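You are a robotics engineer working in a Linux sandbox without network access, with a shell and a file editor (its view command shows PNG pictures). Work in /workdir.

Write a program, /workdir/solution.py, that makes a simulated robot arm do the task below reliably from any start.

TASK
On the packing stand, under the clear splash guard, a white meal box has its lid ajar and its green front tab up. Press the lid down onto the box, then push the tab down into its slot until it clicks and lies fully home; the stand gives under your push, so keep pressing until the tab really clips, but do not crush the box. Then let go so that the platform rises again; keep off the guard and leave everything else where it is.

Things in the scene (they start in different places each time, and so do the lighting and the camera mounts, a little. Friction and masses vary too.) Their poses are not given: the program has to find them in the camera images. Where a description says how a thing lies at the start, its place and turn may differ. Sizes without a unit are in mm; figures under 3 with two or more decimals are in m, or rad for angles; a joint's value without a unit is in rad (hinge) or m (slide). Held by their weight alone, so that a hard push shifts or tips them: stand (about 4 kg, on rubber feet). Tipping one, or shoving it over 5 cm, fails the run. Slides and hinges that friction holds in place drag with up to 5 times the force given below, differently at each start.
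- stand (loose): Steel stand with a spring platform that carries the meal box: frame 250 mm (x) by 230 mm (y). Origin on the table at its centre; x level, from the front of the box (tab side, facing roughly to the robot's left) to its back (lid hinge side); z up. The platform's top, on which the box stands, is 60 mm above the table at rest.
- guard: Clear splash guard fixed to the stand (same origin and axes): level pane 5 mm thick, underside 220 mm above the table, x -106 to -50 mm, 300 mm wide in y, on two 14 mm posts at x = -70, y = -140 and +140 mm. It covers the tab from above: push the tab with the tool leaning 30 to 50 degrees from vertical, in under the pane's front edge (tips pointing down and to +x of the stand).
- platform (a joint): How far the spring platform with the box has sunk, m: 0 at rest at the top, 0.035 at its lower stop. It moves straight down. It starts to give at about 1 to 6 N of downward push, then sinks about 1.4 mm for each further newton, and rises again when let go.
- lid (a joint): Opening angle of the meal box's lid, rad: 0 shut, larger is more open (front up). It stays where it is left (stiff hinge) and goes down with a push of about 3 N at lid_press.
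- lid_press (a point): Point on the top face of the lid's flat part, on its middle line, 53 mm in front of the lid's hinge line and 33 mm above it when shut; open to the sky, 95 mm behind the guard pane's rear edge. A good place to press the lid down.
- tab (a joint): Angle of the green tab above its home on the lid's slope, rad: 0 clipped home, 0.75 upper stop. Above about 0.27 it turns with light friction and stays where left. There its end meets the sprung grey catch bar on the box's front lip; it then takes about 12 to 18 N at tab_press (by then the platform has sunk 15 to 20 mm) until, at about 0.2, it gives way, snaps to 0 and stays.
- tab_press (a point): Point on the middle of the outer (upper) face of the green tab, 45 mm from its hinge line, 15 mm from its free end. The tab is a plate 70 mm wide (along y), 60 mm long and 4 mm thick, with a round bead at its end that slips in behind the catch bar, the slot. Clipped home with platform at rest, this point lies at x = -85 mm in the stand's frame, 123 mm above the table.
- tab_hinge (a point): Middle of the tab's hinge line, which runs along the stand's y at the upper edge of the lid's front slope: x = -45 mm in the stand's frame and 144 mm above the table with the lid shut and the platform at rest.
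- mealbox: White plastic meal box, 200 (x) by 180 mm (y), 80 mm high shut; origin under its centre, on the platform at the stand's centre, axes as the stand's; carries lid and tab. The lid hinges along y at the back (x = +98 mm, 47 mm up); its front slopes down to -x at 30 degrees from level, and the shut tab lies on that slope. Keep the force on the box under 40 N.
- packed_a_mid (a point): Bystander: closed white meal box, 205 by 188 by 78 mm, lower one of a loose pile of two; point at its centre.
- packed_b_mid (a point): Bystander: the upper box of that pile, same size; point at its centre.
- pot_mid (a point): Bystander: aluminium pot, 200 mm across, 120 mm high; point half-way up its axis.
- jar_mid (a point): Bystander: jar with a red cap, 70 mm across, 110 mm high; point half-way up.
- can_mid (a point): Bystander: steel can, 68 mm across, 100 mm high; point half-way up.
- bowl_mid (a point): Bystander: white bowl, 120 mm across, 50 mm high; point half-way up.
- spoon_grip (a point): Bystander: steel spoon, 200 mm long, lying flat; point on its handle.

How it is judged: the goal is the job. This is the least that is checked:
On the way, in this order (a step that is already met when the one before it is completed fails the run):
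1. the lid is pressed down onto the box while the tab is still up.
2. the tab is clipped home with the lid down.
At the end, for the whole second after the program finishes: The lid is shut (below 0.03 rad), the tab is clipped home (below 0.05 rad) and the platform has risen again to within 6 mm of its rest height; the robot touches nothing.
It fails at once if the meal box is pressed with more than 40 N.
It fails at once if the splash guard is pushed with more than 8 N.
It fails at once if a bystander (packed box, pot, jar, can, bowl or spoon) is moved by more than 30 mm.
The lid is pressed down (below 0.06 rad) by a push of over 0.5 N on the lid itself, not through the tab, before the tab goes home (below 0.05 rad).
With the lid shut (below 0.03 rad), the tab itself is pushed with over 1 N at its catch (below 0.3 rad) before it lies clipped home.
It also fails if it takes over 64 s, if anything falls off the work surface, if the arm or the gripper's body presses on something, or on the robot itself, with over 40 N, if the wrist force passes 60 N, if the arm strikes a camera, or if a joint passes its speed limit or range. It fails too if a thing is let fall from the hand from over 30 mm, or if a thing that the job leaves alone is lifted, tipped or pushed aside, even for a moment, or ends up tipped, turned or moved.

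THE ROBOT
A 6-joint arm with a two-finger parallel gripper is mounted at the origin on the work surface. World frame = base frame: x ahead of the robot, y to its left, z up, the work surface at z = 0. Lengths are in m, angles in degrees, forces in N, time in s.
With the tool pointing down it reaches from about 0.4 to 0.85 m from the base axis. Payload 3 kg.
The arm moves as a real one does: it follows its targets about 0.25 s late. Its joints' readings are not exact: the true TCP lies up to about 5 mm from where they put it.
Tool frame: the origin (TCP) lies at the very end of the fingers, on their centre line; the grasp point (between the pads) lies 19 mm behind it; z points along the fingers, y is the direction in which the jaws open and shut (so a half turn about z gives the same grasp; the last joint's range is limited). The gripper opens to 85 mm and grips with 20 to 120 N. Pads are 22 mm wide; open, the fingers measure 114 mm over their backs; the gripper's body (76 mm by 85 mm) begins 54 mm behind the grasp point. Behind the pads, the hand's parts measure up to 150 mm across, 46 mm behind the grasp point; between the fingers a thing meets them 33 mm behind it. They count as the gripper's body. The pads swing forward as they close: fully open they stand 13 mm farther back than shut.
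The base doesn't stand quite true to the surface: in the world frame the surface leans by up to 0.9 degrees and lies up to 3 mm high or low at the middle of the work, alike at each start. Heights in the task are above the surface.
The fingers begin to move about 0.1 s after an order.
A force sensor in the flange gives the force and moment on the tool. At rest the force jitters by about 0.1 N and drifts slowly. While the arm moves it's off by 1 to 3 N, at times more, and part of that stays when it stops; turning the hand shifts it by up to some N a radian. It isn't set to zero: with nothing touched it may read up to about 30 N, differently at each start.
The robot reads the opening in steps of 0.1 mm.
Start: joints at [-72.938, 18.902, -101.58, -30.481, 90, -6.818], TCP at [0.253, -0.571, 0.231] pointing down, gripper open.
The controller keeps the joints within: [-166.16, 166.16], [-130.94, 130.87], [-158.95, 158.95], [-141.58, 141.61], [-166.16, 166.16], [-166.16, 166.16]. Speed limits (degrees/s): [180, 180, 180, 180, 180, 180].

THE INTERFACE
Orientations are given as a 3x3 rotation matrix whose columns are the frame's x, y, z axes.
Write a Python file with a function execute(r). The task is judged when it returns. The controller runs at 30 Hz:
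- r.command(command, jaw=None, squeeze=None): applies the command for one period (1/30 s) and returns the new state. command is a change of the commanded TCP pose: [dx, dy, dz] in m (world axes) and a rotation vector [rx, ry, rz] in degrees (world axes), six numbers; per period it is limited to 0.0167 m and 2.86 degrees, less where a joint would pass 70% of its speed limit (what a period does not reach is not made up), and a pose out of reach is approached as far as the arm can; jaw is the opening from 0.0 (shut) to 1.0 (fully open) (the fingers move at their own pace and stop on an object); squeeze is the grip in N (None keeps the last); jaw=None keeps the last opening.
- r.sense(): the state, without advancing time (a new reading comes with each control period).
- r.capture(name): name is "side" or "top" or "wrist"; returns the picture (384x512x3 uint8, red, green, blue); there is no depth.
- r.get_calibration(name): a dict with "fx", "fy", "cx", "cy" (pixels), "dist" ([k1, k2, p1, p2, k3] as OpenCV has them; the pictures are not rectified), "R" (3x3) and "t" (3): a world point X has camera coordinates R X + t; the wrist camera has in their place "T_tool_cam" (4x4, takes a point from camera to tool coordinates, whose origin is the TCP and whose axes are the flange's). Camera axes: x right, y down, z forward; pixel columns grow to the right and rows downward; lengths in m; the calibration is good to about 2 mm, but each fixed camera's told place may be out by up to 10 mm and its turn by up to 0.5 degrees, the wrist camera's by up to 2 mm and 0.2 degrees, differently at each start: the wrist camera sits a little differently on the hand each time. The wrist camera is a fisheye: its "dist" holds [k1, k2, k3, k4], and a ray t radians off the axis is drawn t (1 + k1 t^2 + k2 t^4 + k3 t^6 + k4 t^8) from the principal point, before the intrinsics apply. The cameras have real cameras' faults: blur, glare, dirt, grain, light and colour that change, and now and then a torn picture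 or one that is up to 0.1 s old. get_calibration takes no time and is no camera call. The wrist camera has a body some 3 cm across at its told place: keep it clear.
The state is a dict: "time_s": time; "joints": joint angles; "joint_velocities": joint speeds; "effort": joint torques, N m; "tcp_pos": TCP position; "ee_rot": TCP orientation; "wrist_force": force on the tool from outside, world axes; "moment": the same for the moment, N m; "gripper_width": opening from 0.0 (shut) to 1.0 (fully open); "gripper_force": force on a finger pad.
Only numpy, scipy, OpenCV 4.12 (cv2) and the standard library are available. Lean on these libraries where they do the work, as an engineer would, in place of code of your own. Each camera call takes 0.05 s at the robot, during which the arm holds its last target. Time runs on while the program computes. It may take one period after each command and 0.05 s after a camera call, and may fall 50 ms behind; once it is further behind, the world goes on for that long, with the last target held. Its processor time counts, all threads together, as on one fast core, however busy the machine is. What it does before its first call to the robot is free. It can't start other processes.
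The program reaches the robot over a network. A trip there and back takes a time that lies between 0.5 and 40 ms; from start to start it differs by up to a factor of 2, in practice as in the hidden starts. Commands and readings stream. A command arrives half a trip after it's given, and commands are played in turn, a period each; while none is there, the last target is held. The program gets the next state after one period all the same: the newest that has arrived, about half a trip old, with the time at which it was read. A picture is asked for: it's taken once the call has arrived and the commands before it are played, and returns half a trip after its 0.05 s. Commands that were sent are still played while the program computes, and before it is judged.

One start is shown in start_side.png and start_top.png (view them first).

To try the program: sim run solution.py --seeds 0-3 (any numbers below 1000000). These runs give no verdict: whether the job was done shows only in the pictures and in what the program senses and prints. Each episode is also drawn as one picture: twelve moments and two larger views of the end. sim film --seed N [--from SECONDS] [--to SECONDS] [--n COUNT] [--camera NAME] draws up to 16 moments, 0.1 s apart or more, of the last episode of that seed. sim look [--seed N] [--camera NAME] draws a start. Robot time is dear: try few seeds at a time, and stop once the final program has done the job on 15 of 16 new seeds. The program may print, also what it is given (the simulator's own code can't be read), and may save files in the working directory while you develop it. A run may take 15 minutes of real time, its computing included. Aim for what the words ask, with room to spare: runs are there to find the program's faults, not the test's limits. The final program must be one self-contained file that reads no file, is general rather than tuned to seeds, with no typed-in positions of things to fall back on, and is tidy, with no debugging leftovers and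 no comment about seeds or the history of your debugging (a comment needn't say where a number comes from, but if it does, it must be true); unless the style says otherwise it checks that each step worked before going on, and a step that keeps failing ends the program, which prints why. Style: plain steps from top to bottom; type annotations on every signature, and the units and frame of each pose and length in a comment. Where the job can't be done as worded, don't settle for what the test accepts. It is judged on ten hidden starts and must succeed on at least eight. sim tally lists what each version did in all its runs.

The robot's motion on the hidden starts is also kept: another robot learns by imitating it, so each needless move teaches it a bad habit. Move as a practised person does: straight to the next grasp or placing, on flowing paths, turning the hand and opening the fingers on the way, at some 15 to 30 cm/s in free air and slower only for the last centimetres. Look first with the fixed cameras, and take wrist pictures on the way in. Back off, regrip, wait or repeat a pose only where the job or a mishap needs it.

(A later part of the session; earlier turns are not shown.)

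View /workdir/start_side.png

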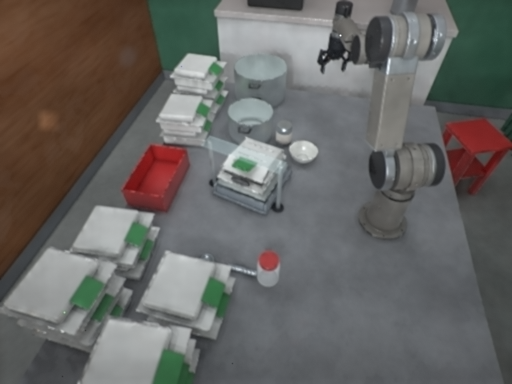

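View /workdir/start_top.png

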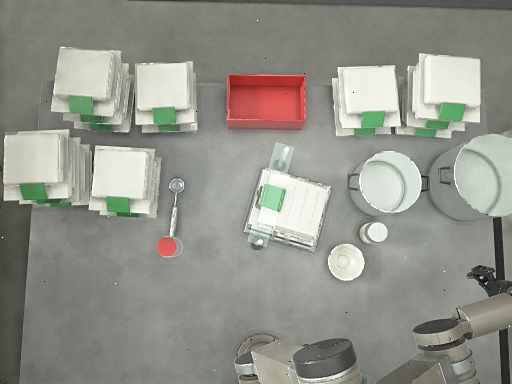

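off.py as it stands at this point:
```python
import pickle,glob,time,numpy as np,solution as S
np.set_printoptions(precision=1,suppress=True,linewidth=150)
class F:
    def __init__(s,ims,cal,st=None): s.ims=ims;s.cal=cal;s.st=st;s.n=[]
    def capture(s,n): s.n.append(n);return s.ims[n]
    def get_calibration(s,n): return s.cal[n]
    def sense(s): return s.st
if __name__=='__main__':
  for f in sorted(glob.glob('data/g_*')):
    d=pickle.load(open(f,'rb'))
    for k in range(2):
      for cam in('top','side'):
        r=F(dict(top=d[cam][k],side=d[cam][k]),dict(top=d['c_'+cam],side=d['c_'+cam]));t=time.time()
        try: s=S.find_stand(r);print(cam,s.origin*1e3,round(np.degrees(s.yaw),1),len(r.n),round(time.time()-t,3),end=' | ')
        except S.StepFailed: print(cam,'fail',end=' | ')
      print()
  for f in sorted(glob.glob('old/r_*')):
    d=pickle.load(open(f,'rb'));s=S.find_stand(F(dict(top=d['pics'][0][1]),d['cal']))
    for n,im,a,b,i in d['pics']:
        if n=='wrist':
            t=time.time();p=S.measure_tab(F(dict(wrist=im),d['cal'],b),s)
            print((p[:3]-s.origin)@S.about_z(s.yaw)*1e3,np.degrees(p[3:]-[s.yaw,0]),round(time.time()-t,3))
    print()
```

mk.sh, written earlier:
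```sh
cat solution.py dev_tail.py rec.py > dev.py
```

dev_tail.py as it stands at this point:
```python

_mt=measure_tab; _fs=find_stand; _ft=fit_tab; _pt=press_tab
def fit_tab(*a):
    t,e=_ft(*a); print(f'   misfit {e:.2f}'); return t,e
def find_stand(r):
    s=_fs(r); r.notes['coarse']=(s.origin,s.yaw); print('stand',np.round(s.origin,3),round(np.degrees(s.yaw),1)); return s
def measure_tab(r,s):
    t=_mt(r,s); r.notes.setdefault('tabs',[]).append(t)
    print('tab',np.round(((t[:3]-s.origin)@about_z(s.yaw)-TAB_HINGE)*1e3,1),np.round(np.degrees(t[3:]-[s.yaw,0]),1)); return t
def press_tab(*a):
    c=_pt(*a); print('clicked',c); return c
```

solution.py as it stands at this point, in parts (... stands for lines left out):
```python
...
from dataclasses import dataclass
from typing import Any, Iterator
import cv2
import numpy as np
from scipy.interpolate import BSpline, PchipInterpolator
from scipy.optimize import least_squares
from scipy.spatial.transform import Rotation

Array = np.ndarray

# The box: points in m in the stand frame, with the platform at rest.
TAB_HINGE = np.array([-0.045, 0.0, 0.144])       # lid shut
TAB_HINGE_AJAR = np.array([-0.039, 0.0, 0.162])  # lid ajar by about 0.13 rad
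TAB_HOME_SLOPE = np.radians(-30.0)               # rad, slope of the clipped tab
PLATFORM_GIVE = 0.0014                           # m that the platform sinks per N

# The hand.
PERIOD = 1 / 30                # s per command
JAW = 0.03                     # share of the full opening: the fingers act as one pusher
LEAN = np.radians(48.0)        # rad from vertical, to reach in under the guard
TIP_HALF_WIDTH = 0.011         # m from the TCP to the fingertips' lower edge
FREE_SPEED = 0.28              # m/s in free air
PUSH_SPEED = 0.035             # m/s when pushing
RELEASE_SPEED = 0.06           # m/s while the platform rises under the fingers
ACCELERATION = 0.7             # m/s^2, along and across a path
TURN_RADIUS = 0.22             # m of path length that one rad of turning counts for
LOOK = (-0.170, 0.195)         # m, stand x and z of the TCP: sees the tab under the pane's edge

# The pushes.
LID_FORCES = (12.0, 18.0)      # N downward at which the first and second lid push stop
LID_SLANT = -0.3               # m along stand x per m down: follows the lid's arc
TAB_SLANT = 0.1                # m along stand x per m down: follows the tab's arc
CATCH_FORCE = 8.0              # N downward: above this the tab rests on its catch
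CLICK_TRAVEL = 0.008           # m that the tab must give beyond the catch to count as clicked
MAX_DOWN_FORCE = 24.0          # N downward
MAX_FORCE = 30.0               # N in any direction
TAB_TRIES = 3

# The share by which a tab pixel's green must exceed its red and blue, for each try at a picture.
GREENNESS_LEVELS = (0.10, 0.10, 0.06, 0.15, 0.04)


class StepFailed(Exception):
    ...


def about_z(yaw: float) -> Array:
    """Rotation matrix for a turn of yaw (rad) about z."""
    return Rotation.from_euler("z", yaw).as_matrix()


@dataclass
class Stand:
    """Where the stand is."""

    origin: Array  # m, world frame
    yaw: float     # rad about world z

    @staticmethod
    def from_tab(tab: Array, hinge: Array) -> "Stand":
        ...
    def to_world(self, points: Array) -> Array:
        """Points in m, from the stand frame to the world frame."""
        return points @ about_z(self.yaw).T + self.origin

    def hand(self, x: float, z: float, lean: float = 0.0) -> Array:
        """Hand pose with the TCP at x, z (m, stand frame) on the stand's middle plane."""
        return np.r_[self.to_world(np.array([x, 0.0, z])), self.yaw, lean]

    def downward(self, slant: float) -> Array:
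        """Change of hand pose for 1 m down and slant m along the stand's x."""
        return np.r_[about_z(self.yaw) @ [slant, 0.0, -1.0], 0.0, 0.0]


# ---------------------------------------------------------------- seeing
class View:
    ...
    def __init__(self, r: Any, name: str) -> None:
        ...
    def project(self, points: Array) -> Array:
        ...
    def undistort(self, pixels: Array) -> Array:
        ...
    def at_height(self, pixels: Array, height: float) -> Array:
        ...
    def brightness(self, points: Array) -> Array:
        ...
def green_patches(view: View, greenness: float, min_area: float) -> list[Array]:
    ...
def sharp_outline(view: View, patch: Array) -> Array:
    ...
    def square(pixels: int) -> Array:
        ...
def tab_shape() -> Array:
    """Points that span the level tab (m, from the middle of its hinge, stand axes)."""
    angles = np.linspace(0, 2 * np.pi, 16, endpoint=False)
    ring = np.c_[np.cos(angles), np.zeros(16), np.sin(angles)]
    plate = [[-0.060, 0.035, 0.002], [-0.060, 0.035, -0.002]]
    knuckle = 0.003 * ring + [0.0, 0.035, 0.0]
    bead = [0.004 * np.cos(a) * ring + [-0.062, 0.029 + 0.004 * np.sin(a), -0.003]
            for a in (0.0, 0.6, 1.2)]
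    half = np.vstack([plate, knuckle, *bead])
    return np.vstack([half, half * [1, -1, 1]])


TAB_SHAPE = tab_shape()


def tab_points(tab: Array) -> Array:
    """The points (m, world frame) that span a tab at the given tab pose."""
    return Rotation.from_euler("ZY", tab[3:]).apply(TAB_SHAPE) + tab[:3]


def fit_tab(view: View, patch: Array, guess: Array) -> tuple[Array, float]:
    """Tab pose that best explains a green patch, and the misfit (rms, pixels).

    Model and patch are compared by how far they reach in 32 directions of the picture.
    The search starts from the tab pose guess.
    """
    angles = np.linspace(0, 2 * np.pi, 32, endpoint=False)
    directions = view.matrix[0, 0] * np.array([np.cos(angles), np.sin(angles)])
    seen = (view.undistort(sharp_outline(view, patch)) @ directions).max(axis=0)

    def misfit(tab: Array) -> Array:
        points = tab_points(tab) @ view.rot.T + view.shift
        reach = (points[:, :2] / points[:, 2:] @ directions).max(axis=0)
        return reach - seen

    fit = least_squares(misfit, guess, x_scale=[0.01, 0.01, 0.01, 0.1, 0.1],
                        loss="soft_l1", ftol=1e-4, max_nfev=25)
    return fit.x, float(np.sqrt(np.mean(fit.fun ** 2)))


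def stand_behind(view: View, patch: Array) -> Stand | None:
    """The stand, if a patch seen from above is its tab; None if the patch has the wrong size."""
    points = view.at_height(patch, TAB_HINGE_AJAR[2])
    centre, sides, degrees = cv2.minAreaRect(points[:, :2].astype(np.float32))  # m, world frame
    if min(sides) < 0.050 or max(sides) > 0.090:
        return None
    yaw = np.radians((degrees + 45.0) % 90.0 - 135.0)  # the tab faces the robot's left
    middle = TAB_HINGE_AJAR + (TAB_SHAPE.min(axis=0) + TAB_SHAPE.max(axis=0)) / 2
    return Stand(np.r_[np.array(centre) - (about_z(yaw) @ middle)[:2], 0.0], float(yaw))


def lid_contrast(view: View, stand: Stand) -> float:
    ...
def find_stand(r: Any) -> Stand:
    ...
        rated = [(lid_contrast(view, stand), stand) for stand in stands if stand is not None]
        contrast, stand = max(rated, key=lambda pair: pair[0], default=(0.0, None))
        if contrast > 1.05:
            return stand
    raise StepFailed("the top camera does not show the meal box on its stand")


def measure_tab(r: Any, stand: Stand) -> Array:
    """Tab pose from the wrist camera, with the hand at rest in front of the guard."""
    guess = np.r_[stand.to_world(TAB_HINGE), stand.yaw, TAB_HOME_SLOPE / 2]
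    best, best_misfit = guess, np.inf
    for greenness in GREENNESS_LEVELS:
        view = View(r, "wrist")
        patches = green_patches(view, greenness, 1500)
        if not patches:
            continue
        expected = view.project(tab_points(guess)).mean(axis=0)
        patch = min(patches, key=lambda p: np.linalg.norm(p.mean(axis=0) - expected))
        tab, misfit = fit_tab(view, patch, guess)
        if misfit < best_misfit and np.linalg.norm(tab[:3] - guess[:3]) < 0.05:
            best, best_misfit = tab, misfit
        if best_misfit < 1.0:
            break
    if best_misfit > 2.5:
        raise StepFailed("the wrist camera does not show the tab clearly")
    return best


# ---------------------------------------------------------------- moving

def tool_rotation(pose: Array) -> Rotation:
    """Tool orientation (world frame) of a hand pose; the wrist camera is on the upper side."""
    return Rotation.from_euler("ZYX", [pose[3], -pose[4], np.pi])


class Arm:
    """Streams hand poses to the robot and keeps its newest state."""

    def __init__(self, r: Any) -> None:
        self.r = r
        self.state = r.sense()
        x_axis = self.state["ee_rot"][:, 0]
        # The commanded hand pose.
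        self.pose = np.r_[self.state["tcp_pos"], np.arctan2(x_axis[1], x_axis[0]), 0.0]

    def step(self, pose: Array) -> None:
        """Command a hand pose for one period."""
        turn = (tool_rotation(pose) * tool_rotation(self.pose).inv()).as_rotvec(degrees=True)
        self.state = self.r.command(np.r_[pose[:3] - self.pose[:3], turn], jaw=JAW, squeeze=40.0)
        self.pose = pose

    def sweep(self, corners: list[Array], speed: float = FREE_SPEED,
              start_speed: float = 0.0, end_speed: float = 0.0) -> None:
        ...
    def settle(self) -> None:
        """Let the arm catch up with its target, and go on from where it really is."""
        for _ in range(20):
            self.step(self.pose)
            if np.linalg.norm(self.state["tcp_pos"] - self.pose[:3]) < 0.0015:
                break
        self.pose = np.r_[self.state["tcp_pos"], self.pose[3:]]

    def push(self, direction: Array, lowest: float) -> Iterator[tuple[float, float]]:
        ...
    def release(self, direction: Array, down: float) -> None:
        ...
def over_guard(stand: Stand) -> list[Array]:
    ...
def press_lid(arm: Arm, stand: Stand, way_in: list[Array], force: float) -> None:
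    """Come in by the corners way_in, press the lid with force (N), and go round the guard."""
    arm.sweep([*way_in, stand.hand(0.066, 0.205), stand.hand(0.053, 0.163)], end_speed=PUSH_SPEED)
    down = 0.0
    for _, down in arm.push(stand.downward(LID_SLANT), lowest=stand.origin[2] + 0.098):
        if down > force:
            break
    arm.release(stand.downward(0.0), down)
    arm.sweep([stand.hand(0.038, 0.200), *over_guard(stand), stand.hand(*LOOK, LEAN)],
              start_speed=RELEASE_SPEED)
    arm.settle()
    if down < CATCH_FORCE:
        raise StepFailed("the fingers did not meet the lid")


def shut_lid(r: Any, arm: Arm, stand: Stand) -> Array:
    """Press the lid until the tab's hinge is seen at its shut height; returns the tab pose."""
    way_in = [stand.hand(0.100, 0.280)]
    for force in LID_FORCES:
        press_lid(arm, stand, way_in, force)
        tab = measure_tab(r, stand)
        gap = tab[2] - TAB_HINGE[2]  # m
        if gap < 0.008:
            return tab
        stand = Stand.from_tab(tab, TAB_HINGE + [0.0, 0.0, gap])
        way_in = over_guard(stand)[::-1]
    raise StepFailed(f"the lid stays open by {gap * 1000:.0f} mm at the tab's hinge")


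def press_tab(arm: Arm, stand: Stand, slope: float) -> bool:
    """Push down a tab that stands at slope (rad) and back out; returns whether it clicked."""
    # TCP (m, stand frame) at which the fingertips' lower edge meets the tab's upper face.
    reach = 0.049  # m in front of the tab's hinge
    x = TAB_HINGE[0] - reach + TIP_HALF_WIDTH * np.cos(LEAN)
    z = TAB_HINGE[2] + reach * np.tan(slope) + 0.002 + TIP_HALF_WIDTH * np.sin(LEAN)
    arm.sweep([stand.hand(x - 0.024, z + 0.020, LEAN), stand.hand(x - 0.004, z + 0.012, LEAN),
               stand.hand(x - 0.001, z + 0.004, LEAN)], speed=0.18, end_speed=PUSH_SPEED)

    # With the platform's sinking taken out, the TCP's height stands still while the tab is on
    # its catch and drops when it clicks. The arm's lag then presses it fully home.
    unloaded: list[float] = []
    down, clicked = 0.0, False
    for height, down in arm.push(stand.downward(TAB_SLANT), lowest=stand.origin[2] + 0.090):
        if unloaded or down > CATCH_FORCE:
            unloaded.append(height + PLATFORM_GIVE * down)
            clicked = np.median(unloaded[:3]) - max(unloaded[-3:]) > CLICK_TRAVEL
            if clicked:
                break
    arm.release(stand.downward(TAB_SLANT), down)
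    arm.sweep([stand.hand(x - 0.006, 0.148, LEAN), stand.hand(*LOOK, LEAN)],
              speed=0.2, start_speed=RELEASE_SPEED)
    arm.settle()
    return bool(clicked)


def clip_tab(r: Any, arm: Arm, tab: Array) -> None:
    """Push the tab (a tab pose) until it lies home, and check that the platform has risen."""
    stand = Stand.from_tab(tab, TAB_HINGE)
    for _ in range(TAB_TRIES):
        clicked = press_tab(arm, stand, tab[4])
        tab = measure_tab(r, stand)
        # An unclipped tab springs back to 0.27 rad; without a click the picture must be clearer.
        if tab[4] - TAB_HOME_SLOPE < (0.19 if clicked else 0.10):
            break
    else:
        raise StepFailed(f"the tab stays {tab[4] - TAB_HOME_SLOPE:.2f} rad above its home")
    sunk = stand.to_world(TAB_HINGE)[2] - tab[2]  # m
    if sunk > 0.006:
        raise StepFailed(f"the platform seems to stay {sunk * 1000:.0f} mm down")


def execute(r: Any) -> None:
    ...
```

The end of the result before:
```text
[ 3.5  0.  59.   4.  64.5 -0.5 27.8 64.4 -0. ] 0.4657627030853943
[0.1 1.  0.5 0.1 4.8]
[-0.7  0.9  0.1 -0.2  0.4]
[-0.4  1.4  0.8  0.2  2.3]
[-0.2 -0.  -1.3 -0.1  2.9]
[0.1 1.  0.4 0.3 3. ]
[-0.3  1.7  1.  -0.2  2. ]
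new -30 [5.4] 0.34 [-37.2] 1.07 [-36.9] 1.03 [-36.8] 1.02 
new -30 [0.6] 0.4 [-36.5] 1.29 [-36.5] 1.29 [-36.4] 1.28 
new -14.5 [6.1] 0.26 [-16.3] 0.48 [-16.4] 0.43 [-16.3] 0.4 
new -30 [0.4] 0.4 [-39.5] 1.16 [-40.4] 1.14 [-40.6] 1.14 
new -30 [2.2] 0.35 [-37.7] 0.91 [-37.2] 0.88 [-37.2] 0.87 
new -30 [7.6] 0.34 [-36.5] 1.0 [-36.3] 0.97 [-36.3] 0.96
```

```bash
cd /workdir; python3 - <<'E'
s=open('solution.py').read()
def R(a,b):
    global s
    assert s.count(a)==1,a
    s=s.replace(a,b)
R("[[-0.060, 0.035, 0.002], [-0.060, 0.035, -0.002]]","[[-0.059, 0.035, 0.002], [-0.059, 0.035, -0.002]]")
R("knuckle = 0.003 *","knuckle = 0.0035 *")
R("[-0.062, 0.029 + 0.004 * np.sin(a), -0.003]","[-0.0645, 0.028 + 0.004 * np.sin(a), -0.0005]")
R("guess: Array) -> tuple","guess: Array, spread: Array) -> tuple")
R("    The search starts from the tab pose guess.\n","    guess is a tab pose, and spread (m and rad) says how far off each part of it may be.\n")
R("return reach - seen","return np.r_[reach - seen, (tab - guess) / spread]")
R("fit.fun ** 2","fit.fun[:len(seen)] ** 2")
R('''def measure_tab(r: Any, stand: Stand) -> Array:
    """Tab pose from the wrist camera, with the hand at rest in front of the guard."""
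    guess = np.r_[stand.to_world(TAB_HINGE), stand.yaw, TAB_HOME_SLOPE / 2]
''','''def measure_tab(r: Any, stand: Stand, doubt: float) -> Array:
    """Tab pose from the wrist camera; doubt (m) is how far off the stand's x and y may be."""
    guess = np.r_[stand.to_world(TAB_HINGE), stand.yaw, TAB_CATCH_SLOPE]
    spread = np.array([doubt, doubt, 0.1, 1.0, 1.0])  # m and rad
''')
R("fit_tab(view, patch, guess)","fit_tab(view, patch, guess, spread)")
R("best_misfit < 1.0","best_misfit < 1.4")
R('''PLATFORM_GIVE =''','''TAB_CATCH_SLOPE = TAB_HOME_SLOPE + 0.27          # rad, slope of the tab lying on its catch
PLATFORM_GIVE =''')
R('''CATCH_FORCE = 8.0              # N downward: above this the tab rests on its catch
''','''FIRM_FORCE = 8.0               # N downward that show a firm contact
CATCH_HEIGHT = 0.131           # m, stand z of the TCP below which the tab has met its catch
''')
R("TAB_SLANT = 0.1 ","TAB_SLANT = 0.08")
R("if down < CATCH_FORCE:","if down < FIRM_FORCE:")
R("        tab = measure_tab(r, stand)\n        gap","        tab = measure_tab(r, stand, doubt=0.1)\n        gap")
R("z + 0.020, LEAN), stand.hand(x - 0.004, z + 0.012, LEAN)","z + 0.021, LEAN), stand.hand(x - 0.004, z + 0.014, LEAN)")
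R("z + 0.004, LEAN)","z + 0.006, LEAN)")
R("stand.origin[2] + 0.090","stand.origin[2] + 0.097")
R("if unloaded or down > CATCH_FORCE:","if unloaded or (down > FIRM_FORCE and height < stand.origin[2] + CATCH_HEIGHT):")
R('''        tab = measure_tab(r, stand)
        # An unclipped tab springs back to 0.27 rad; without a click the picture must be clearer.
        if tab[4] - TAB_HOME_SLOPE < (0.19 if clicked else 0.10):
''','''        tab = measure_tab(r, stand, doubt=0.0005)
        # A tab that has not clipped lies on its catch. With no click felt, ask more of the picture.
        if tab[4] < TAB_HOME_SLOPE + (0.12 if clicked else 0.03):
''')
open('solution.py','w').write(s)
E
sed -i 's/def measure_tab(r,s):/def measure_tab(r,s,doubt):/; s/_mt(r,s)/_mt(r,s,doubt)/' dev_tail.py
sh mk.sh; sim run dev.py --seeds 5,0,7,8 | grep -v drawn; python3 an.py 4
```

View /workdir/pics/w.png

```text
seed 5: ran (20.76 s, 0.12 s of it while the program computed)
  peaks (forces smoothed over 0.04 s; joint_speed as a share of its limit): {'wrist_N': 32.19, 'joint_speed': 0.27}
  printed:
    stand [ 0.617 -0.13   0.   ] -71.9
       misfit 0.28
    tab [ 4.6 -1.8 -0.9] [1.7 6.4]
    clicked True
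       misfit 0.81
    tab [ 5.2  0.3 -4.5] [  0.2 -16. ]
    clicked False
       misfit 0.75
    tab [ 5.1  1.2 -3.8] [  0.3 -15.8]
    clicked False
       misfit 0.86
    tab [ 5.3  1.8 -3.3] [  0.5 -13.7]
    Stopped: the tab stays 0.28 rad above its home.
    /workdir/data/r_1799216517020614848.pkl
seed 0: ran (20.78 s, 0.13 s of it while the program computed)
  peaks (forces smoothed over 0.04 s; joint_speed as a share of its limit): {'wrist_N': 28.75, 'joint_speed': 0.29}
  printed:
    stand [ 0.612 -0.104  0.   ] -104.0
       misfit 0.27
    tab [ 4.6 -5.4 -3.2] [0.9 3.2]
    clicked True
       misfit 0.78
    tab [ 2.8 -0.1 -2.5] [  0.5 -14.3]
    clicked False
       misfit 1.00
    tab [ 2.9 -0.  -2.4] [  0.4 -19.3]
    clicked False
       misfit 0.90
    tab [ 2.5 -0.  -2.7] [  0.6 -15. ]
    Stopped: the tab stays 0.26 rad above its home.
    /workdir/data/r_1799216514944285795.pkl
seed 7: ran (21.82 s)
  peaks (forces smoothed over 0.04 s; joint_speed as a share of its limit): {'wrist_N': 21.65, 'joint_speed': 0.68}
  printed:
    stand [0.606 0.089 0.   ] -110.0
       misfit 0.38
    tab [ 2.3 -1.8 -0.2] [-2.1  7.1]
    clicked True
       misfit 0.90
    tab [ 3.3 -0.2 -3.9] [  0.8 -11.8]
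    clicked False
       misfit 0.92
    tab [ 3.4 -0.1 -3.5] [  0.9 -15.1]
    clicked False
       misfit 0.91
    tab [ 3.2 -0.1 -3.6] [  0.8 -15. ]
    Stopped: the tab stays 0.26 rad above its home.
    /workdir/data/r_1799216517529432558.pkl
seed 8: ran (20.57 s)
  peaks (forces smoothed over 0.04 s; joint_speed as a share of its limit): {'wrist_N': 29.88, 'joint_speed': 0.42}
  printed:
    stand [ 0.488 -0.005  0.   ] -67.4
       misfit 0.31
    tab [-3.1 -0.7 -2.1] [ 0.3 -0.4]
    clicked True
       misfit 0.94
    tab [ 3.1 -0.2 -2.4] [  0.4 -12.6]
    clicked False
       misfit 0.95
    tab [ 4.3 -0.5 -3. ] [  0.3 -16.2]
    clicked False
       misfit 0.90
    tab [ 3.7 -0.4 -2.2] [  0.3 -11.3]
    Stopped: the tab stays 0.33 rad above its home.
    /workdir/data/r_1799216516548976192.pkl
4 run
44285795.pkl clear lid/over 41, tab 12 at [-88.6   2.1 141.1] | lid [ 39.5   4.6 128.9] Fz 16 |F| 24 | tab [-87.2   0.9 101.8] Fz 23 |F| 30 t 19.4
48976192.pkl clear lid/over 40, tab 11 at [-86.9   0.3 140.8] | lid [ 46.5   0.4 130.3] Fz 14 |F| 17 | tab [-85.6  -0.9 102. ] Fz 22 |F| 32 t 19.2
20614848.pkl clear lid/over 37, tab 11 at [-87.4   0.  140.5] | lid [ 39.3  -0.8 123.9] Fz 16 |F| 24 | tab [-86.1   0.6 102.6] Fz 21 |F| 34 t 19.4
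29432558.pkl clear lid/over 40, tab 8 at [-85.6   0.5 140.4] | lid [ 39.5   7.4 124.4] Fz 17 |F| 22 | tab [-87.   -1.7 104.6] Fz 17 |F| 26 t 20.4
```

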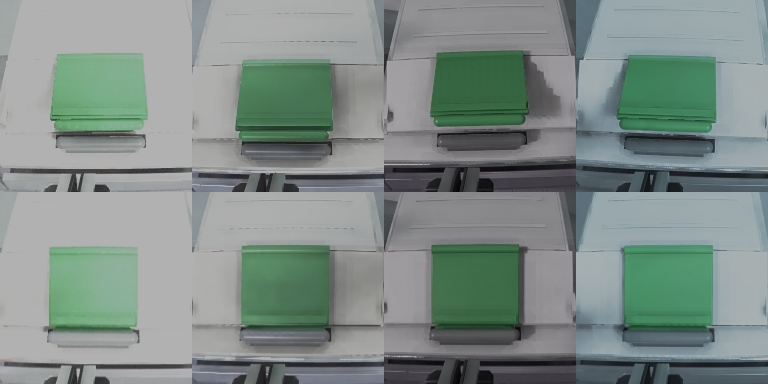

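```bash
cd /workdir; cat > v13.py <<'E'
import pickle,glob,numpy as np,solution as S
from off import F
from scipy.optimize import least_squares
from scipy.spatial.transform import Rotation
np.set_printoptions(precision=1,suppress=True,linewidth=150)
A=np.linspace(0,2*np.pi,32,endpoint=False);D=335.44*np.array([np.cos(A),np.sin(A)])
def get(d,p,g):
    v=S.View(F(dict(wrist=p[1]),d['cal'],p[3]),'wrist');e=v.project(S.tab_points(g)).mean(0)
    patch=min(S.green_patches(v,.1,1500),key=lambda q:np.linalg.norm(q.mean(0)-e))
    return v,(v.undistort(S.sharp_outline(v,patch))@D).max(0)
def m(v,seen,p,M):
    P=(Rotation.from_euler('ZY',p[3:]).apply(M)+p[:3])@v.rot.T+v.shift
    return (P[:,:2]/P[:,2:]@D).max(0)-seen
M=S.TAB_SHAPE;MH=np.maximum(M,[-.0644,-1,-1])
for f in sorted(glob.glob('data/r_*')):
    d=pickle.load(open(f,'rb'));w=[p for p in d['pics'] if p[0]=='wrist'];g=d['notes']['tabs'][0]
    a=get(d,w[0],g);p=least_squares(lambda p:m(*a,p,M),g,x_scale=[.01,.01,.01,.1,.1],loss='soft_l1').x
    for ww in w[1:]:
      b=get(d,ww,g);print(f[-12:],end=' ')
      for sg in(.0003,.1):
        for MM,sl in((MH,-30),(M,-14.5)):
            h=least_squares(lambda q:np.r_[m(*b,np.r_[q,np.radians(sl)],MM),(q-p[:4])[:2]/sg],p[:4],x_scale=[.01,.01,.01,.1])
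            print('%.2f (%.1f)'%(np.sqrt(np.mean(h.fun**2)),(h.x[2]-p[2])*1e3),end=' ')
        print(end='| ')
      print()
d=pickle.load(open(glob.glob('data/r_*29432558.pkl')[0],'rb'))
for c,s in d['log'][120:240:5]: print(s['tcp_pos']*1e3,s['joints'],s['joint_velocities'])
E
python3 v13.py
```

```text
46978508.pkl 1.77 (0.6) 0.50 (0.4) | 0.76 (5.6) 0.39 (0.9) | 
30943508.pkl 0.46 (-1.2) 1.80 (-1.5) | 0.38 (-2.0) 0.73 (-6.6) | 
74858359.pkl 0.49 (0.3) 1.54 (-0.0) | 0.47 (0.6) 0.87 (-3.9) | 
18130374.pkl 0.53 (0.2) 1.36 (-0.1) | 0.46 (1.0) 0.75 (-3.5) | 
44285795.pkl 0.47 (0.1) 1.33 (-0.2) | 0.33 (0.9) 0.69 (-3.6) | 
44285795.pkl 0.58 (0.0) 1.44 (-0.2) | 0.46 (0.9) 0.90 (-3.5) | 
44285795.pkl 0.51 (-0.5) 1.32 (-0.8) | 0.35 (0.5) 0.79 (-3.9) | 
48976192.pkl 0.44 (0.4) 1.57 (0.1) | 0.42 (0.4) 0.79 (-4.0) | 
48976192.pkl 0.54 (0.7) 1.81 (0.4) | 0.43 (0.1) 0.86 (-4.3) | 
48976192.pkl 0.54 (1.1) 1.75 (0.9) | 0.42 (0.3) 0.71 (-4.0) | 
20614848.pkl 0.53 (0.1) 1.89 (-0.2) | 0.38 (-1.1) 0.74 (-5.6) | 
20614848.pkl 0.68 (0.7) 1.88 (0.5) | 0.38 (-0.5) 0.68 (-5.0) | 
20614848.pkl 0.99 (1.5) 2.12 (1.2) | 0.41 (-0.5) 0.72 (-4.9) | 
29432558.pkl 0.53 (-0.7) 1.66 (-1.1) | 0.51 (-0.4) 0.79 (-5.3) | 
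29432558.pkl 0.52 (-0.4) 1.54 (-0.8) | 0.43 (0.2) 0.83 (-4.6) | 
29432558.pkl 0.47 (-0.6) 1.52 (-1.0) | 0.37 (0.0) 0.81 (-4.8) | 
[592.3  46.4 140.4] [  -2.7   24.6 -114.6  -49.6   90.   107.3] [ 1.1  5.1 -0.8 -6.2  0.   1. ]
[593.   48.  134.7] [  -2.5   25.5 -114.8  -50.6   90.   107.5] [-0.2  5.2 -1.  -5.6  0.2  0.9]
[593.2  48.2 128.5] [  -2.5   26.3 -114.9  -51.5   89.9  107.7] [ 0.6  5.2 -0.8 -5.8 -1.3  0.9]
[593.7  49.  124.2] [  -2.4   27.  -115.   -52.2   89.8  107.8] [ 0.4  0.6  0.  -0.4 -0.6  0.6]
[593.5  49.1 124.5] [  -2.3   26.9 -115.   -52.1   89.8  107.9] [ 0.2 -3.2  0.1  5.1 -0.4  0.3]
[592.1  50.  130.3] [  -2.3   25.9 -114.8  -50.7   89.8  107.9] [ 0.3 -7.   2.3 10.5  0.5  0. ]
[590.9  50.8 139.8] [  -2.2   24.5 -114.3  -48.6   89.8  107.9] [  0.6 -11.    4.4  17.7   0.    0.3]
[590.7  52.9 159.6] [  -2.    22.  -112.9  -44.3   89.8  108.1] [  2.2 -19.4  14.3  34.9   0.1   2.1]
[593.4  56.4 193.9] [  -1.2   18.7 -109.3  -37.    88.6  108.9] [  7.9 -18.1  28.   50.6 -12.8   8.1]
[597.4  64.7 226.9] [   0.7   16.7 -103.9  -28.4   85.7  110.9] [ 15.5  -4.3  36.7  51.4 -22.6  16.4]
[604.6  82.  254. ] [  4.1  17.1 -96.6 -19.3  81.  114.6] [ 24.4  12.1  51.2  57.8 -32.5  27.9]
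[614.7 108.8 266.4] [  8.5  20.7 -87.   -9.1  75.4 119.9] [ 27.2  29.5  64.   65.4 -34.1  34.2]
[626.9 140.2 270.9] [ 12.9  26.7 -75.1   2.6  70.  125.8] [ 25.6  42.3  80.9  76.3 -30.5  36.5]
[640.7 173.8 271.5] [ 17.   35.  -59.6  16.6  65.3 132. ] [ 22.4  57.4 105.5  89.9 -24.9  36.6]
[653.8 205.5 265.5] [ 20.2  45.5 -40.6  31.6  61.8 137.7] [ 16.3  67.9 119.7  88.1 -16.7  29.8]
[662.9 229.6 248.7] [ 22.4  57.1 -20.5  45.2  59.7 141.8] [  9.6  66.4 109.6  67.9  -9.   18.8]
[663.7 241.2 221.7] [ 23.5  64.1 -10.9  50.7  58.7 144. ] [ 4.2 18.8 12.7  4.1 -3.4  8.1]
[662.8 244.7 207.7] [ 23.9  65.5 -10.7  50.6  58.3 144.8] [ 1.2  1.6 -4.5 -6.1 -1.7  2.6]
[663.3 245.9 201.4] [ 24.   65.6 -11.6  49.8  58.1 145. ] [ 0.3  0.4 -3.8 -2.9 -0.5  0.7]
[663.2 246.1 198.9] [ 24.1  65.6 -12.   49.5  58.1 145.1] [ 0.1  0.1 -1.3 -0.9 -0.2  0.2]
[663.2 246.2 198.1] [ 24.1  65.6 -12.1  49.4  58.1 145.1] [ 0.1  0.1 -0.3 -0.3 -0.1  0.1]
[663.1 246.2 197.1] [ 24.1  65.6 -12.3  49.3  58.1 145.1] [-0.  -0.  -5.3 -3.1 -0.2 -0. ]
[659.9 244.6 189.2] [ 24.1  64.3 -16.4  47.1  58.  145.1] [ -0.  -20.2 -45.1 -25.6   0.    0. ]
[654.9 233.6 185.2] [ 23.5  59.8 -26.4  41.4  57.8 145.1] [ -6.8 -30.8 -68.8 -39.7  -2.   -2.8]
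```

```bash
cd /workdir; cat > kin.py <<'E'
import pickle,glob,numpy as np,solution as S
np.set_printoptions(precision=3,suppress=True,linewidth=150)
A=[];b=[]
for f in glob.glob('data/r_*'):
    for _,s in pickle.load(open(f,'rb'))['log'][::5]:
        q=np.radians(s['joints']);R=S.about_z(q[0]);u=lambda a:R@[np.sin(a),0,np.cos(a)]
        A.append(np.c_[[0,0,1],u(q[1]),u(q[1]-q[2]),R[:,1],u(q[1]-q[2]+q[3]),s['ee_rot'][:,2]]);b.append(s['tcp_pos'])
x,res,*_=np.linalg.lstsq(np.vstack(A),np.concatenate(b));d1,L2,L3,d4,d5,d6=x
def ik(p,Rm):
    z=Rm[:,2];w=p-d6*z;q1=np.arctan2(w[1],w[0])-np.arcsin(d4/np.hypot(*w[:2]));R=S.about_z(q1)
    a=np.cross(z,R[:,1]);a/=np.linalg.norm(a);c=(w-d5*a-[0,0,d1])@R
    r=np.hypot(c[0],c[2]);q6=np.degrees(np.arctan2(-(a@Rm[:,1]),a@Rm[:,0]))
    return (L2+L3-r)*1e3,q6
if __name__=='__main__':
  print(x,np.sqrt(res/len(b)))
  for o,yaw in(((.606,.089),-110),((.63,.12),-115),((.63,.12),-90),((.63,-.13),-115),((.64,.14),-120),((.48,.12),-115),((.48,-.13),-65)):
    st=S.Stand(np.r_[o,0],np.radians(yaw));print(o,yaw)
    for turn in(0,15,30):
        out=[]
        for xx,zz,l in((-.1,.27,30),(-.14,.26,43),(-.17,.195,48),(-.11,.18,48),(-.088,.16,48),(-.085,.11,48)):
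            p=st.hand(xx,zz,np.radians(l));p[3]+=np.radians(turn);m,q6=ik(p[:3],S.tool_rotation(p).as_matrix());out.append(f'{m:5.0f}/{q6:4.0f}')
        print('   ',turn,*out)
E
python3 kin.py
```

```text
[0.276 0.362 0.315 0.074 0.232 0.227] [0.]
(0.606, 0.089) -110
    0    96/ 131    21/ 141     0/ 146    53/ 143    76/ 141    91/ 141
    15   135/ 117    74/ 127    56/ 132   111/ 128   135/ 127   149/ 127
    30   177/ 101   136/ 110   123/ 115   179/ 111   202/ 109   212/ 109
(0.63, 0.12) -115
    0    47/ 137   -35/ 146   -59/ 150    -5/ 147    19/ 147    33/ 146
    15    83/ 123    14/ 133    -9/ 137    48/ 135    73/ 133    86/ 133
    30   124/ 107    73/ 117    55/ 122   113/ 118   138/ 117   149/ 117
(0.63, 0.12) -90
    0   138/ 115    87/ 126    74/ 131   119/ 127   139/ 125   151/ 125
    15   181/  99   149/ 109   141/ 114   187/ 109   206/ 106   214/ 106
    30   222/  81   210/  89   207/  94   247/  87   261/  85   262/  84
(0.63, -0.13) -115
    0   126/ 117    71/ 128    56/ 134   103/ 129   123/ 128   136/ 127
    15   169/ 101   133/ 111   123/ 117   170/ 112   190/ 110   199/ 109
    30   210/  84   194/  92   189/  97   233/  91   249/  88   251/  88
(0.64, 0.14) -120
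    0    15/ 142   -72/ 150   -99/ 154   -43/ 152   -19/ 151    -4/ 151
    15    49/ 129   -27/ 138   -53/ 142     5/ 140    30/ 139    44/ 139
    30    88/ 114    28/ 123     7/ 128    67/ 125    92/ 124   104/ 123
(0.48, 0.12) -115
    0   160/ 141    77/ 150    55/ 154   112/ 151   139/ 150   156/ 150
    15   194/ 128   119/ 138   100/ 143   160/ 140   187/ 139   204/ 139
    30   234/ 113   175/ 124   158/ 129   221/ 125   248/ 124   264/ 124
(0.48, -0.13) -65
    0   466/  60   500/  70   529/  77   521/  65   507/  61   485/  60
    15   498/  42   542/  49   554/  54   523/  43   502/  39   468/  39
    30   520/  24   565/  29   550/  33   517/  24   495/  21   457/  21
```

```bash
cd /workdir; python3 - <<'E'
s=open('solution.py').read()
def R(a,b):
    global s
    assert s.count(a)==1,a
    s=s.replace(a,b)
def B(a,b,new):
    global s
    i=s.index(a);j=s.index(b,i);s=s[:i]+new+s[j:]
R('''# The hand.
''','''# The arm's links, m.
SHOULDER_HEIGHT = 0.276        # above the base
ARM_LENGTH = 0.677             # upper arm and forearm, stretched out
SIDE_OFFSET = 0.074            # of the wrist from the plane of the arm
WRIST_LENGTH = 0.232           # along joint 5's axis, from the forearm's end to the tool's axis
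HAND_LENGTH = 0.227            # from joint 5's axis to the TCP

# The hand.
''')
R('''@dataclass
class Stand:''','''def tool_rotation(pose: Array) -> Rotation:
    """Tool orientation (world frame) of a hand pose; the wrist camera is on the upper side."""
    return Rotation.from_euler("ZYX", [pose[3], -pose[4], np.pi])


def spare_reach(pose: Array) -> float:
    """How much farther (m) the elbow could stretch at a hand pose."""
    fingers = tool_rotation(pose).apply([0.0, 0.0, 1.0])
    wrist = pose[:3] - HAND_LENGTH * fingers  # m, world frame
    base_turn = np.arctan2(wrist[1], wrist[0]) - np.arcsin(SIDE_OFFSET / np.hypot(*wrist[:2]))
    sideways = about_z(base_turn)[:, 1]
    joint_5 = np.cross(fingers, sideways)
    forearm_end = wrist - WRIST_LENGTH * joint_5 / np.linalg.norm(joint_5) - SIDE_OFFSET * sideways
    return float(ARM_LENGTH - np.linalg.norm(forearm_end - [0.0, 0.0, SHOULDER_HEIGHT]))


@dataclass
class Stand:''')
B('''def tool_rotation(pose: Array) -> Rotation:
    """Tool orientation (world frame) of a hand pose; the wrist camera is on the upper side."""
    return Rotation.from_euler("ZYX", [pose[3], -pose[4], np.pi])


class Arm''','class Arm','')
B('    def hand(','    def downward','''    def hand(self, x: float, z: float, lean: float = 0.0, spare: float = 0.06) -> Array:
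        """Hand pose with the TCP at x, z (m, stand frame) on the stand's middle plane.

        The hand is square to the stand, unless it must swing its wrist towards the robot's base
        to keep spare (m) of reach.
        """
        tcp = self.to_world(np.array([x, 0.0, z]))
        for swing in np.radians(np.arange(0, 36, 3)):
            pose = np.r_[tcp, self.yaw + swing, lean]
            if spare_reach(pose) >= spare:
                break
        return pose

''')
R('''def tab_points(tab: Array) -> Array:
    """The points (m, world frame) that span a tab at the given tab pose."""
    return Rotation.from_euler("ZY", tab[3:]).apply(TAB_SHAPE) + tab[:3]


''','')
R('''TAB_SHAPE = tab_shape()
''','''TAB_SHAPE = tab_shape()
CLIPPED_SHAPE = np.maximum(TAB_SHAPE, [-0.0644, -1, -1])  # the catch bar hides half the bead
''')
B('def fit_tab','def stand_behind','''def fit_tab(view: View, outline: Array, shape: Array, guess: Array,
            spread: Array) -> tuple[Array, float]:
    """Tab pose at which shape best explains an outline (pixels), and the misfit (rms, pixels).

    Shape and outline are compared by how far they reach in 32 directions of the picture.
    guess is a tab pose, and spread (m and rad) says how far off each part of it may be.
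    """
    angles = np.linspace(0, 2 * np.pi, 32, endpoint=False)
    directions = view.matrix[0, 0] * np.array([np.cos(angles), np.sin(angles)])
    seen = (view.undistort(outline) @ directions).max(axis=0)

    def misfit(tab: Array) -> Array:
        points = Rotation.from_euler("ZY", tab[3:]).apply(shape) + tab[:3]  # m, world frame
        points = points @ view.rot.T + view.shift                           # m, camera frame
        reach = (points[:, :2] / points[:, 2:] @ directions).max(axis=0)
        return np.r_[reach - seen, (tab - guess) / spread]

    fit = least_squares(misfit, guess, x_scale=[0.01, 0.01, 0.01, 0.1, 0.1], ftol=1e-4, max_nfev=25)
    return fit.x, float(np.sqrt(np.mean(fit.fun ** 2)))


''')
B('def measure_tab','# ---------------------------------------------------------------- moving','''def measure_tab(r: Any, stand: Stand, states: list[tuple[Array, float]], spread: Array) -> Array:
    """Tab pose from the wrist camera, in whichever of the states fits the picture best.

    A state is a shape and a slope (rad); spread (m and rad) says how far the tab pose may differ
    from what the stand and that slope give.
    """
    hinge = stand.to_world(TAB_HINGE)
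    best, best_misfit = None, 2.5  # pixels
    for greenness in GREENNESS_LEVELS:
        view = View(r, "wrist")
        patches = green_patches(view, greenness, 1500)
        if not patches:
            continue
        expected = view.project(stand.to_world(TAB_HINGE + TAB_SHAPE / 2)).mean(axis=0)
        patch = min(patches, key=lambda p: np.linalg.norm(p.mean(axis=0) - expected))
        outline = sharp_outline(view, patch)
        for shape, slope in states:
            tab, misfit = fit_tab(view, outline, shape, np.r_[hinge, stand.yaw, slope], spread)
            if misfit < best_misfit and np.linalg.norm(tab[:3] - hinge) < 0.05:
                best, best_misfit = tab, misfit
        if best_misfit < 1.0:
            break
    if best is None:
        raise StepFailed("the wrist camera does not show the tab clearly")
    return best


''')
R('''        # The commanded hand pose.
        self.pose = np.r_[self.state["tcp_pos"], np.arctan2(x_axis[1], x_axis[0]), 0.0]
''','''        # The commanded hand pose, and the commanded tool orientation (world frame).
        self.pose = np.r_[self.state["tcp_pos"], np.arctan2(x_axis[1], x_axis[0]), 0.0]
        self.rotation = tool_rotation(self.pose)
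''')
R('''        turn = (tool_rotation(pose) * tool_rotation(self.pose).inv()).as_rotvec(degrees=True)
''','''        rotation = tool_rotation(pose)
        turn = (rotation * self.rotation.inv()).as_rotvec(degrees=True)
''')
R("        self.pose = pose\n","        self.pose, self.rotation = pose, rotation\n")
R('''self.pose[3:]]
''','''self.pose[3:]]
        self.rotation = Rotation.from_matrix(self.state["ee_rot"])
''')
R('''    way_in = [stand.hand(0.100, 0.280)]
''','''    way_in = [stand.hand(0.100, 0.280)]
    spread = np.array([0.1, 0.1, 0.1, 1.0, 1.0])  # m and rad: all of the tab pose is open
''')
R("measure_tab(r, stand, doubt=0.1)","measure_tab(r, stand, [(TAB_SHAPE, 0.0)], spread)")
B('    arm.sweep([stand.hand(x - 0.024','\n    # With the platform','''    arm.sweep([stand.hand(x - 0.024, z + 0.021, LEAN, spare=0.03),
               stand.hand(x - 0.004, z + 0.014, LEAN, spare=0.01),
               stand.hand(x - 0.001, z + 0.006, LEAN, spare=0.01)],
              speed=0.18, end_speed=PUSH_SPEED)
''')
R("stand.hand(x - 0.006, 0.148, LEAN)","stand.hand(x - 0.006, 0.148, LEAN, spare=0.015)")
B('    for _ in range(TAB_TRIES)','    sunk =','''    states = [(CLIPPED_SHAPE, TAB_HOME_SLOPE), (TAB_SHAPE, TAB_CATCH_SLOPE)]
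    spread = np.array([0.0005, 0.0005, 0.1, 1.0, 0.01])  # m and rad: the hinge can only sink
    for _ in range(TAB_TRIES):
        clicked = press_tab(arm, stand, tab[4])
        tab = measure_tab(r, stand, states, spread)
        if tab[4] < (TAB_HOME_SLOPE + TAB_CATCH_SLOPE) / 2:
            break
    else:
        raise StepFailed(f"the tab still lies on its catch (last push clicked: {clicked})")
''')
R("MAX_FORCE = 30.0","MAX_FORCE = 28.0")
open('solution.py','w').write(s)
E
sed -i 's/def measure_tab(r,s,doubt):/def measure_tab(r,s,*a):/; s/_mt(r,s,doubt)/_mt(r,s,*a)/' dev_tail.py
cat > off2.py <<'E'
import pickle,glob,time,numpy as np,solution as S,cv2
from off import F
np.set_printoptions(precision=1,suppress=True,linewidth=150)
ft=S.fit_tab;E=[]
def f2(*a):
    t,e=ft(*a);E.append(round(e,2));return t,e
S.fit_tab=f2
for f in sorted(glob.glob('data/r_*')):
    d=pickle.load(open(f,'rb'));w=[p for p in d['pics'] if p[0]=='wrist'];st=S.Stand(*d['notes']['coarse']);E.clear()
    t=S.measure_tab(F(dict(wrist=w[0][1]),d['cal'],w[0][3]),st,[(S.TAB_SHAPE,0.)],np.array([.1,.1,.1,1,1]));s2=S.Stand.from_tab(t,S.TAB_HINGE)
    t0=time.time();u=S.measure_tab(F(dict(wrist=w[1][1]),d['cal'],w[1][3]),s2,[(S.CLIPPED_SHAPE,S.TAB_HOME_SLOPE),(S.TAB_SHAPE,S.TAB_CATCH_SLOPE)],np.array([.0005,.0005,.1,1,.01]))
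    print(f[-12:],t[2:3]*1e3,np.degrees([t[4],u[4]]),(u-t)[:3]*1e3,E,round(time.time()-t0,3))
E
python3 off2.py
cat > off3.py <<'E'
import numpy as np,solution as S,time
class Rb:
    def __init__(s): s.p=np.array([.253,-.571,.231]);s.R=S.tool_rotation(np.r_[0,0,0,np.radians(-66.1),0]);s.mx=np.zeros(2)
    def sense(s): return dict(tcp_pos=s.p.copy(),ee_rot=s.R.as_matrix(),wrist_force=np.array([0,0,max(0,(s.k-s.p[2]))*700+0]))
    def command(s,c,**k):
        s.p=s.p+c[:3];s.R=S.Rotation.from_rotvec(c[3:],degrees=True)*s.R;s.mx=np.maximum(s.mx,[np.linalg.norm(c[:3]),np.linalg.norm(c[3:])]);return s.sense()
for o,yaw in(((.606,.089),-110),((.63,.12),-115),((.59,.1),-100),((.63,-.13),-115),((.64,.14),-120),((.48,.12),-115),((.48,-.13),-65)):
    r=Rb();r.k=.146;st=S.Stand(np.r_[o,0],np.radians(yaw));a=S.Arm(r);P=[];sp=a.step
    a.step=lambda p:(P.append(p),sp(p))
    S.press_lid(a,st,[st.hand(.1,.28)],12);n=len(P);r.k=.135;S.press_tab(a,st,.1)
    m=np.array([S.spare_reach(p) for p in P]);d=.677-m;q3=np.degrees(np.arccos(np.clip((d*d-.362**2-.315**2)/(2*.362*.315),-1,1)));P=np.array(P)
    print(o,yaw,'min spare %.0f'%(m.min()*1e3),'q3 speed %.0f %.0f'%(abs(np.diff(q3[:n])).max()*30,abs(np.diff(q3[n:])).max()*30),'swing look %.0f max %.0f push %.0f'%tuple(np.degrees([P[n,3],P[:,3][n-60:].max(),P[n+P[n:,2].argmin(),3]])-yaw),r.mx.round(3))
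t=time.time();st.hand(-.17,.195,S.LEAN,1);print(time.time()-t)
E
python3 off3.py
```

```text
46978508.pkl [142.8] [  6.1 -14.7] [0.2 0.5 0.6] [0.23, 1.47, 0.43] 0.018
30943508.pkl [145.] [  0.4 -30.2] [-0.2 -0.3 -1.4] [0.37, 0.41, 1.45] 0.016
74858359.pkl [143.] [  2.3 -30.1] [0.1 0.2 0.4] [0.32, 0.46, 1.29] 0.015
18130374.pkl [140.8] [  7.6 -30. ] [-0.1  0.4  0.4] [0.31, 0.49, 1.14] 0.013
44285795.pkl [140.7] [  3.2 -29.9] [0.  0.4 0.4] [0.25, 0.43, 1.1] 0.013
48976192.pkl [141.9] [ -0.4 -30.1] [-0.2 -0.1  0.4] [0.29, 0.41, 1.3] 0.018
20614848.pkl [143.1] [  6.4 -30.3] [ 0.4 -0.5 -0.2] [0.26, 0.45, 1.54] 0.016
29432558.pkl [143.7] [  6.9 -30. ] [-0.3  0.3 -0.6] [0.37, 0.54, 1.32] 0.015
(0.606, 0.089) -110 min spare 61 q3 speed 60 23 swing look 18 max 20 push 0 [0.009 1.74 ]
(0.63, 0.12) -115 min spare 17 q3 speed 76 35 swing look 33 max 33 push 0 [0.009 1.902]
(0.59, 0.1) -100 min spare 69 q3 speed 63 45 swing look 3 max 6 push 0 [0.009 1.618]
(0.63, -0.13) -115 min spare 69 q3 speed 51 40 swing look 3 max 6 push 0 [0.009 1.618]
(0.64, 0.14) -120 min spare 13 q3 speed 79 24 swing look 33 max 33 push 12 [0.009 1.785]
(0.48, 0.12) -115 min spare 63 q3 speed 81 55 swing look 3 max 8 push 0 [0.009 1.606]
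(0.48, -0.13) -65 min spare 249 q3 speed 42 17 swing look 0 max 0 push 0 [0.009 1.601]
0.0016040802001953125
```

```bash
cd /workdir; sh mk.sh; sim run dev.py --seeds 7,9,10,11 | grep -v -e drawn -e pkl; python3 an.py 4
```

View /workdir/pics/w.png

```text
seed 7: ran (13.25 s)
  peaks (forces smoothed over 0.04 s; joint_speed as a share of its limit): {'wrist_N': 21.65, 'joint_speed': 0.32}
  printed:
    stand [0.606 0.089 0.   ] -110.0
       misfit 0.43
    tab [ 2.6 -1.7 -0.9] [-2.   6.7]
    clicked True
       misfit 0.45
       misfit 1.66
    tab [-0.1 -0.2 -0.2] [ -0.3 -30.2]
    Done: the lid is shut, the tab is clipped home and the platform is up.
seed 9: ran (12.94 s)
  peaks (forces smoothed over 0.04 s; joint_speed as a share of its limit): {'wrist_N': 25.74, 'joint_speed': 0.33}
  printed:
    stand [ 0.581 -0.063  0.   ] -126.1
       misfit 0.30
    tab [13.  -4.9 -0.2] [-1.8 -5.1]
    clicked True
       misfit 0.50
       misfit 1.65
    tab [ 0.5  0.3 -0.3] [  0.5 -30.2]
    Done: the lid is shut, the tab is clipped home and the platform is up.
seed 10: ran (12.19 s)
  peaks (forces smoothed over 0.04 s; joint_speed as a share of its limit): {'wrist_N': 22.95, 'joint_speed': 0.37}
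  printed:
    stand [ 0.557 -0.133  0.   ] -125.7
       misfit 0.38
    tab [ 5.9  5.7 -2.4] [ 0.4 -0.4]
    clicked True
       misfit 0.43
       misfit 1.32
    tab [ 0.1 -0.  -0.1] [  0.  -30.1]
    Done: the lid is shut, the tab is clipped home and the platform is up.
seed 11: ran (1.71 s)
  peaks (forces smoothed over 0.04 s; joint_speed as a share of its limit): {'wrist_N': 0.02, 'joint_speed': 0.0}
  printed:
    Stopped: the top camera does not show the meal box on its stand.
4 run
data/r_1799216641474093647.pkl no tabs
43126905.pkl clear lid/over 39, tab 9 at [-86.    0.2 140.9] | lid [ 39.2   7.2 125.1] Fz 17 |F| 22 | tab [-84.    0.4 111.9] Fz 16 |F| 27 t 11.8
22416380.pkl clear lid/over 40, tab 10 at [-86.9   0.1 141.1] | lid [ 36.1  -5.1 122.9] Fz 16 |F| 24 | tab [-84.    0.2 112. ] Fz 12 |F| 21 t 10.8
24944885.pkl clear lid/over 38, tab 11 at [-88.    0.2 141.6] | lid [ 28.1   8.8 118.6] Fz 18 |F| 27 | tab [-84.8   0.4 104.9] Fz 17 |F| 22 t 11.6
```

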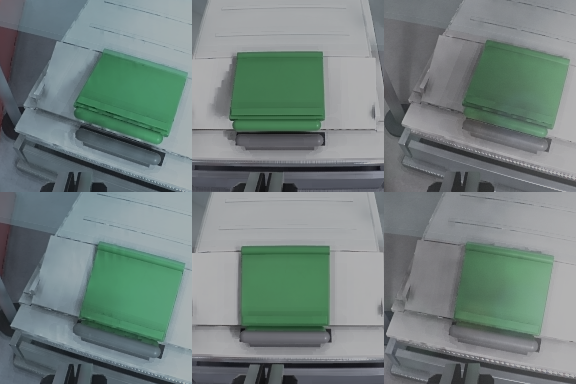

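```bash
cd /workdir; cat > v14.py <<'E'
import pickle,glob,sys,numpy as np,solution as S,cv2
from off import F
np.set_printoptions(precision=3,suppress=True,linewidth=150)
d=pickle.load(open(sys.argv[1],'rb'))
for p,g in zip(d['pics'],S.GREENNESS_LEVELS):
    v=S.View(F(dict(top=p[1]),d['cal']),'top')
    for q in S.green_patches(v,g,150):
        s=S.stand_behind(v,q);print(g,q.mean(0),cv2.minAreaRect(v.at_height(q,.162)[:,:2].astype(np.float32))[1:],s and (S.lid_contrast(v,s),np.degrees(s.yaw)))
cv2.imwrite('pics/w.png',cv2.resize(d['pics'][0][1][...,::-1],None,fx=2.5,fy=2.5,interpolation=cv2.INTER_CUBIC))
E
python3 v14.py data/r_1799216641474093647.pkl | head -20
```

View /workdir/pics/w.png

```text
0.1 [173.634 108.805] ((0.0728527083992958, 0.07932931184768677), 5.917665004730225) (0.6508748317631224, np.float64(-84.08233499526978))
0.1 [380.577 107.629] ((0.09592805802822113, 0.07163385301828384), 89.7850341796875) None
0.1 [453.642 103.686] ((0.07604023814201355, 0.18653956055641174), 31.018047332763672) None
0.1 [380.436 108.202] ((0.09288302809000015, 0.07162925601005554), 89.78913879394531) None
0.1 [453.588 103.732] ((0.07477454841136932, 0.18909688293933868), 31.92626953125) None
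0.06 [129.838 214.015] ((0.07090216130018234, 0.045378103852272034), 89.8409652709961) None
0.06 [230.731 206.218] ((0.07119961827993393, 0.06702142208814621), 85.78782653808594) (0.9986876640419947, np.float64(-94.21217346191406))
0.06 [173.303 109.   ] ((0.07509990781545639, 0.08101204037666321), 4.303312301635742) (0.6684895833333333, np.float64(-85.69668769836426))
0.06 [380.26 107.96] ((0.07618055492639542, 0.10397302359342575), 3.9573888778686523) None
0.06 [453.474 103.395] ((0.07950510829687119, 0.19353218376636505), 30.420446395874023) None
0.15 [443.86  111.849] ((0.09895658493041992, 0.046627555042505264), 89.86151123046875) None
0.15 [380.256 108.044] ((0.06732688099145889, 0.09488973766565323), 3.962959051132202) None
0.15 [465.473  94.649] ((0.0764138475060463, 0.05408596992492676), 87.33650207519531) (0.6857887874837028, np.float64(-92.66349792480469))
0.04 [504.728 253.948] ((0.08951818943023682, 0.22544153034687042), 87.55817413330078) None
0.04 [130.845 214.5  ] ((0.058371271938085556, 0.03932489827275276), 89.84519958496094) None
0.04 [380.351 108.299] ((0.09605226665735245, 0.07783003151416779), 89.7850341796875) None
0.04 [453.347 103.687] ((0.07938580214977264, 0.18739497661590576), 42.498191833496094) None
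```

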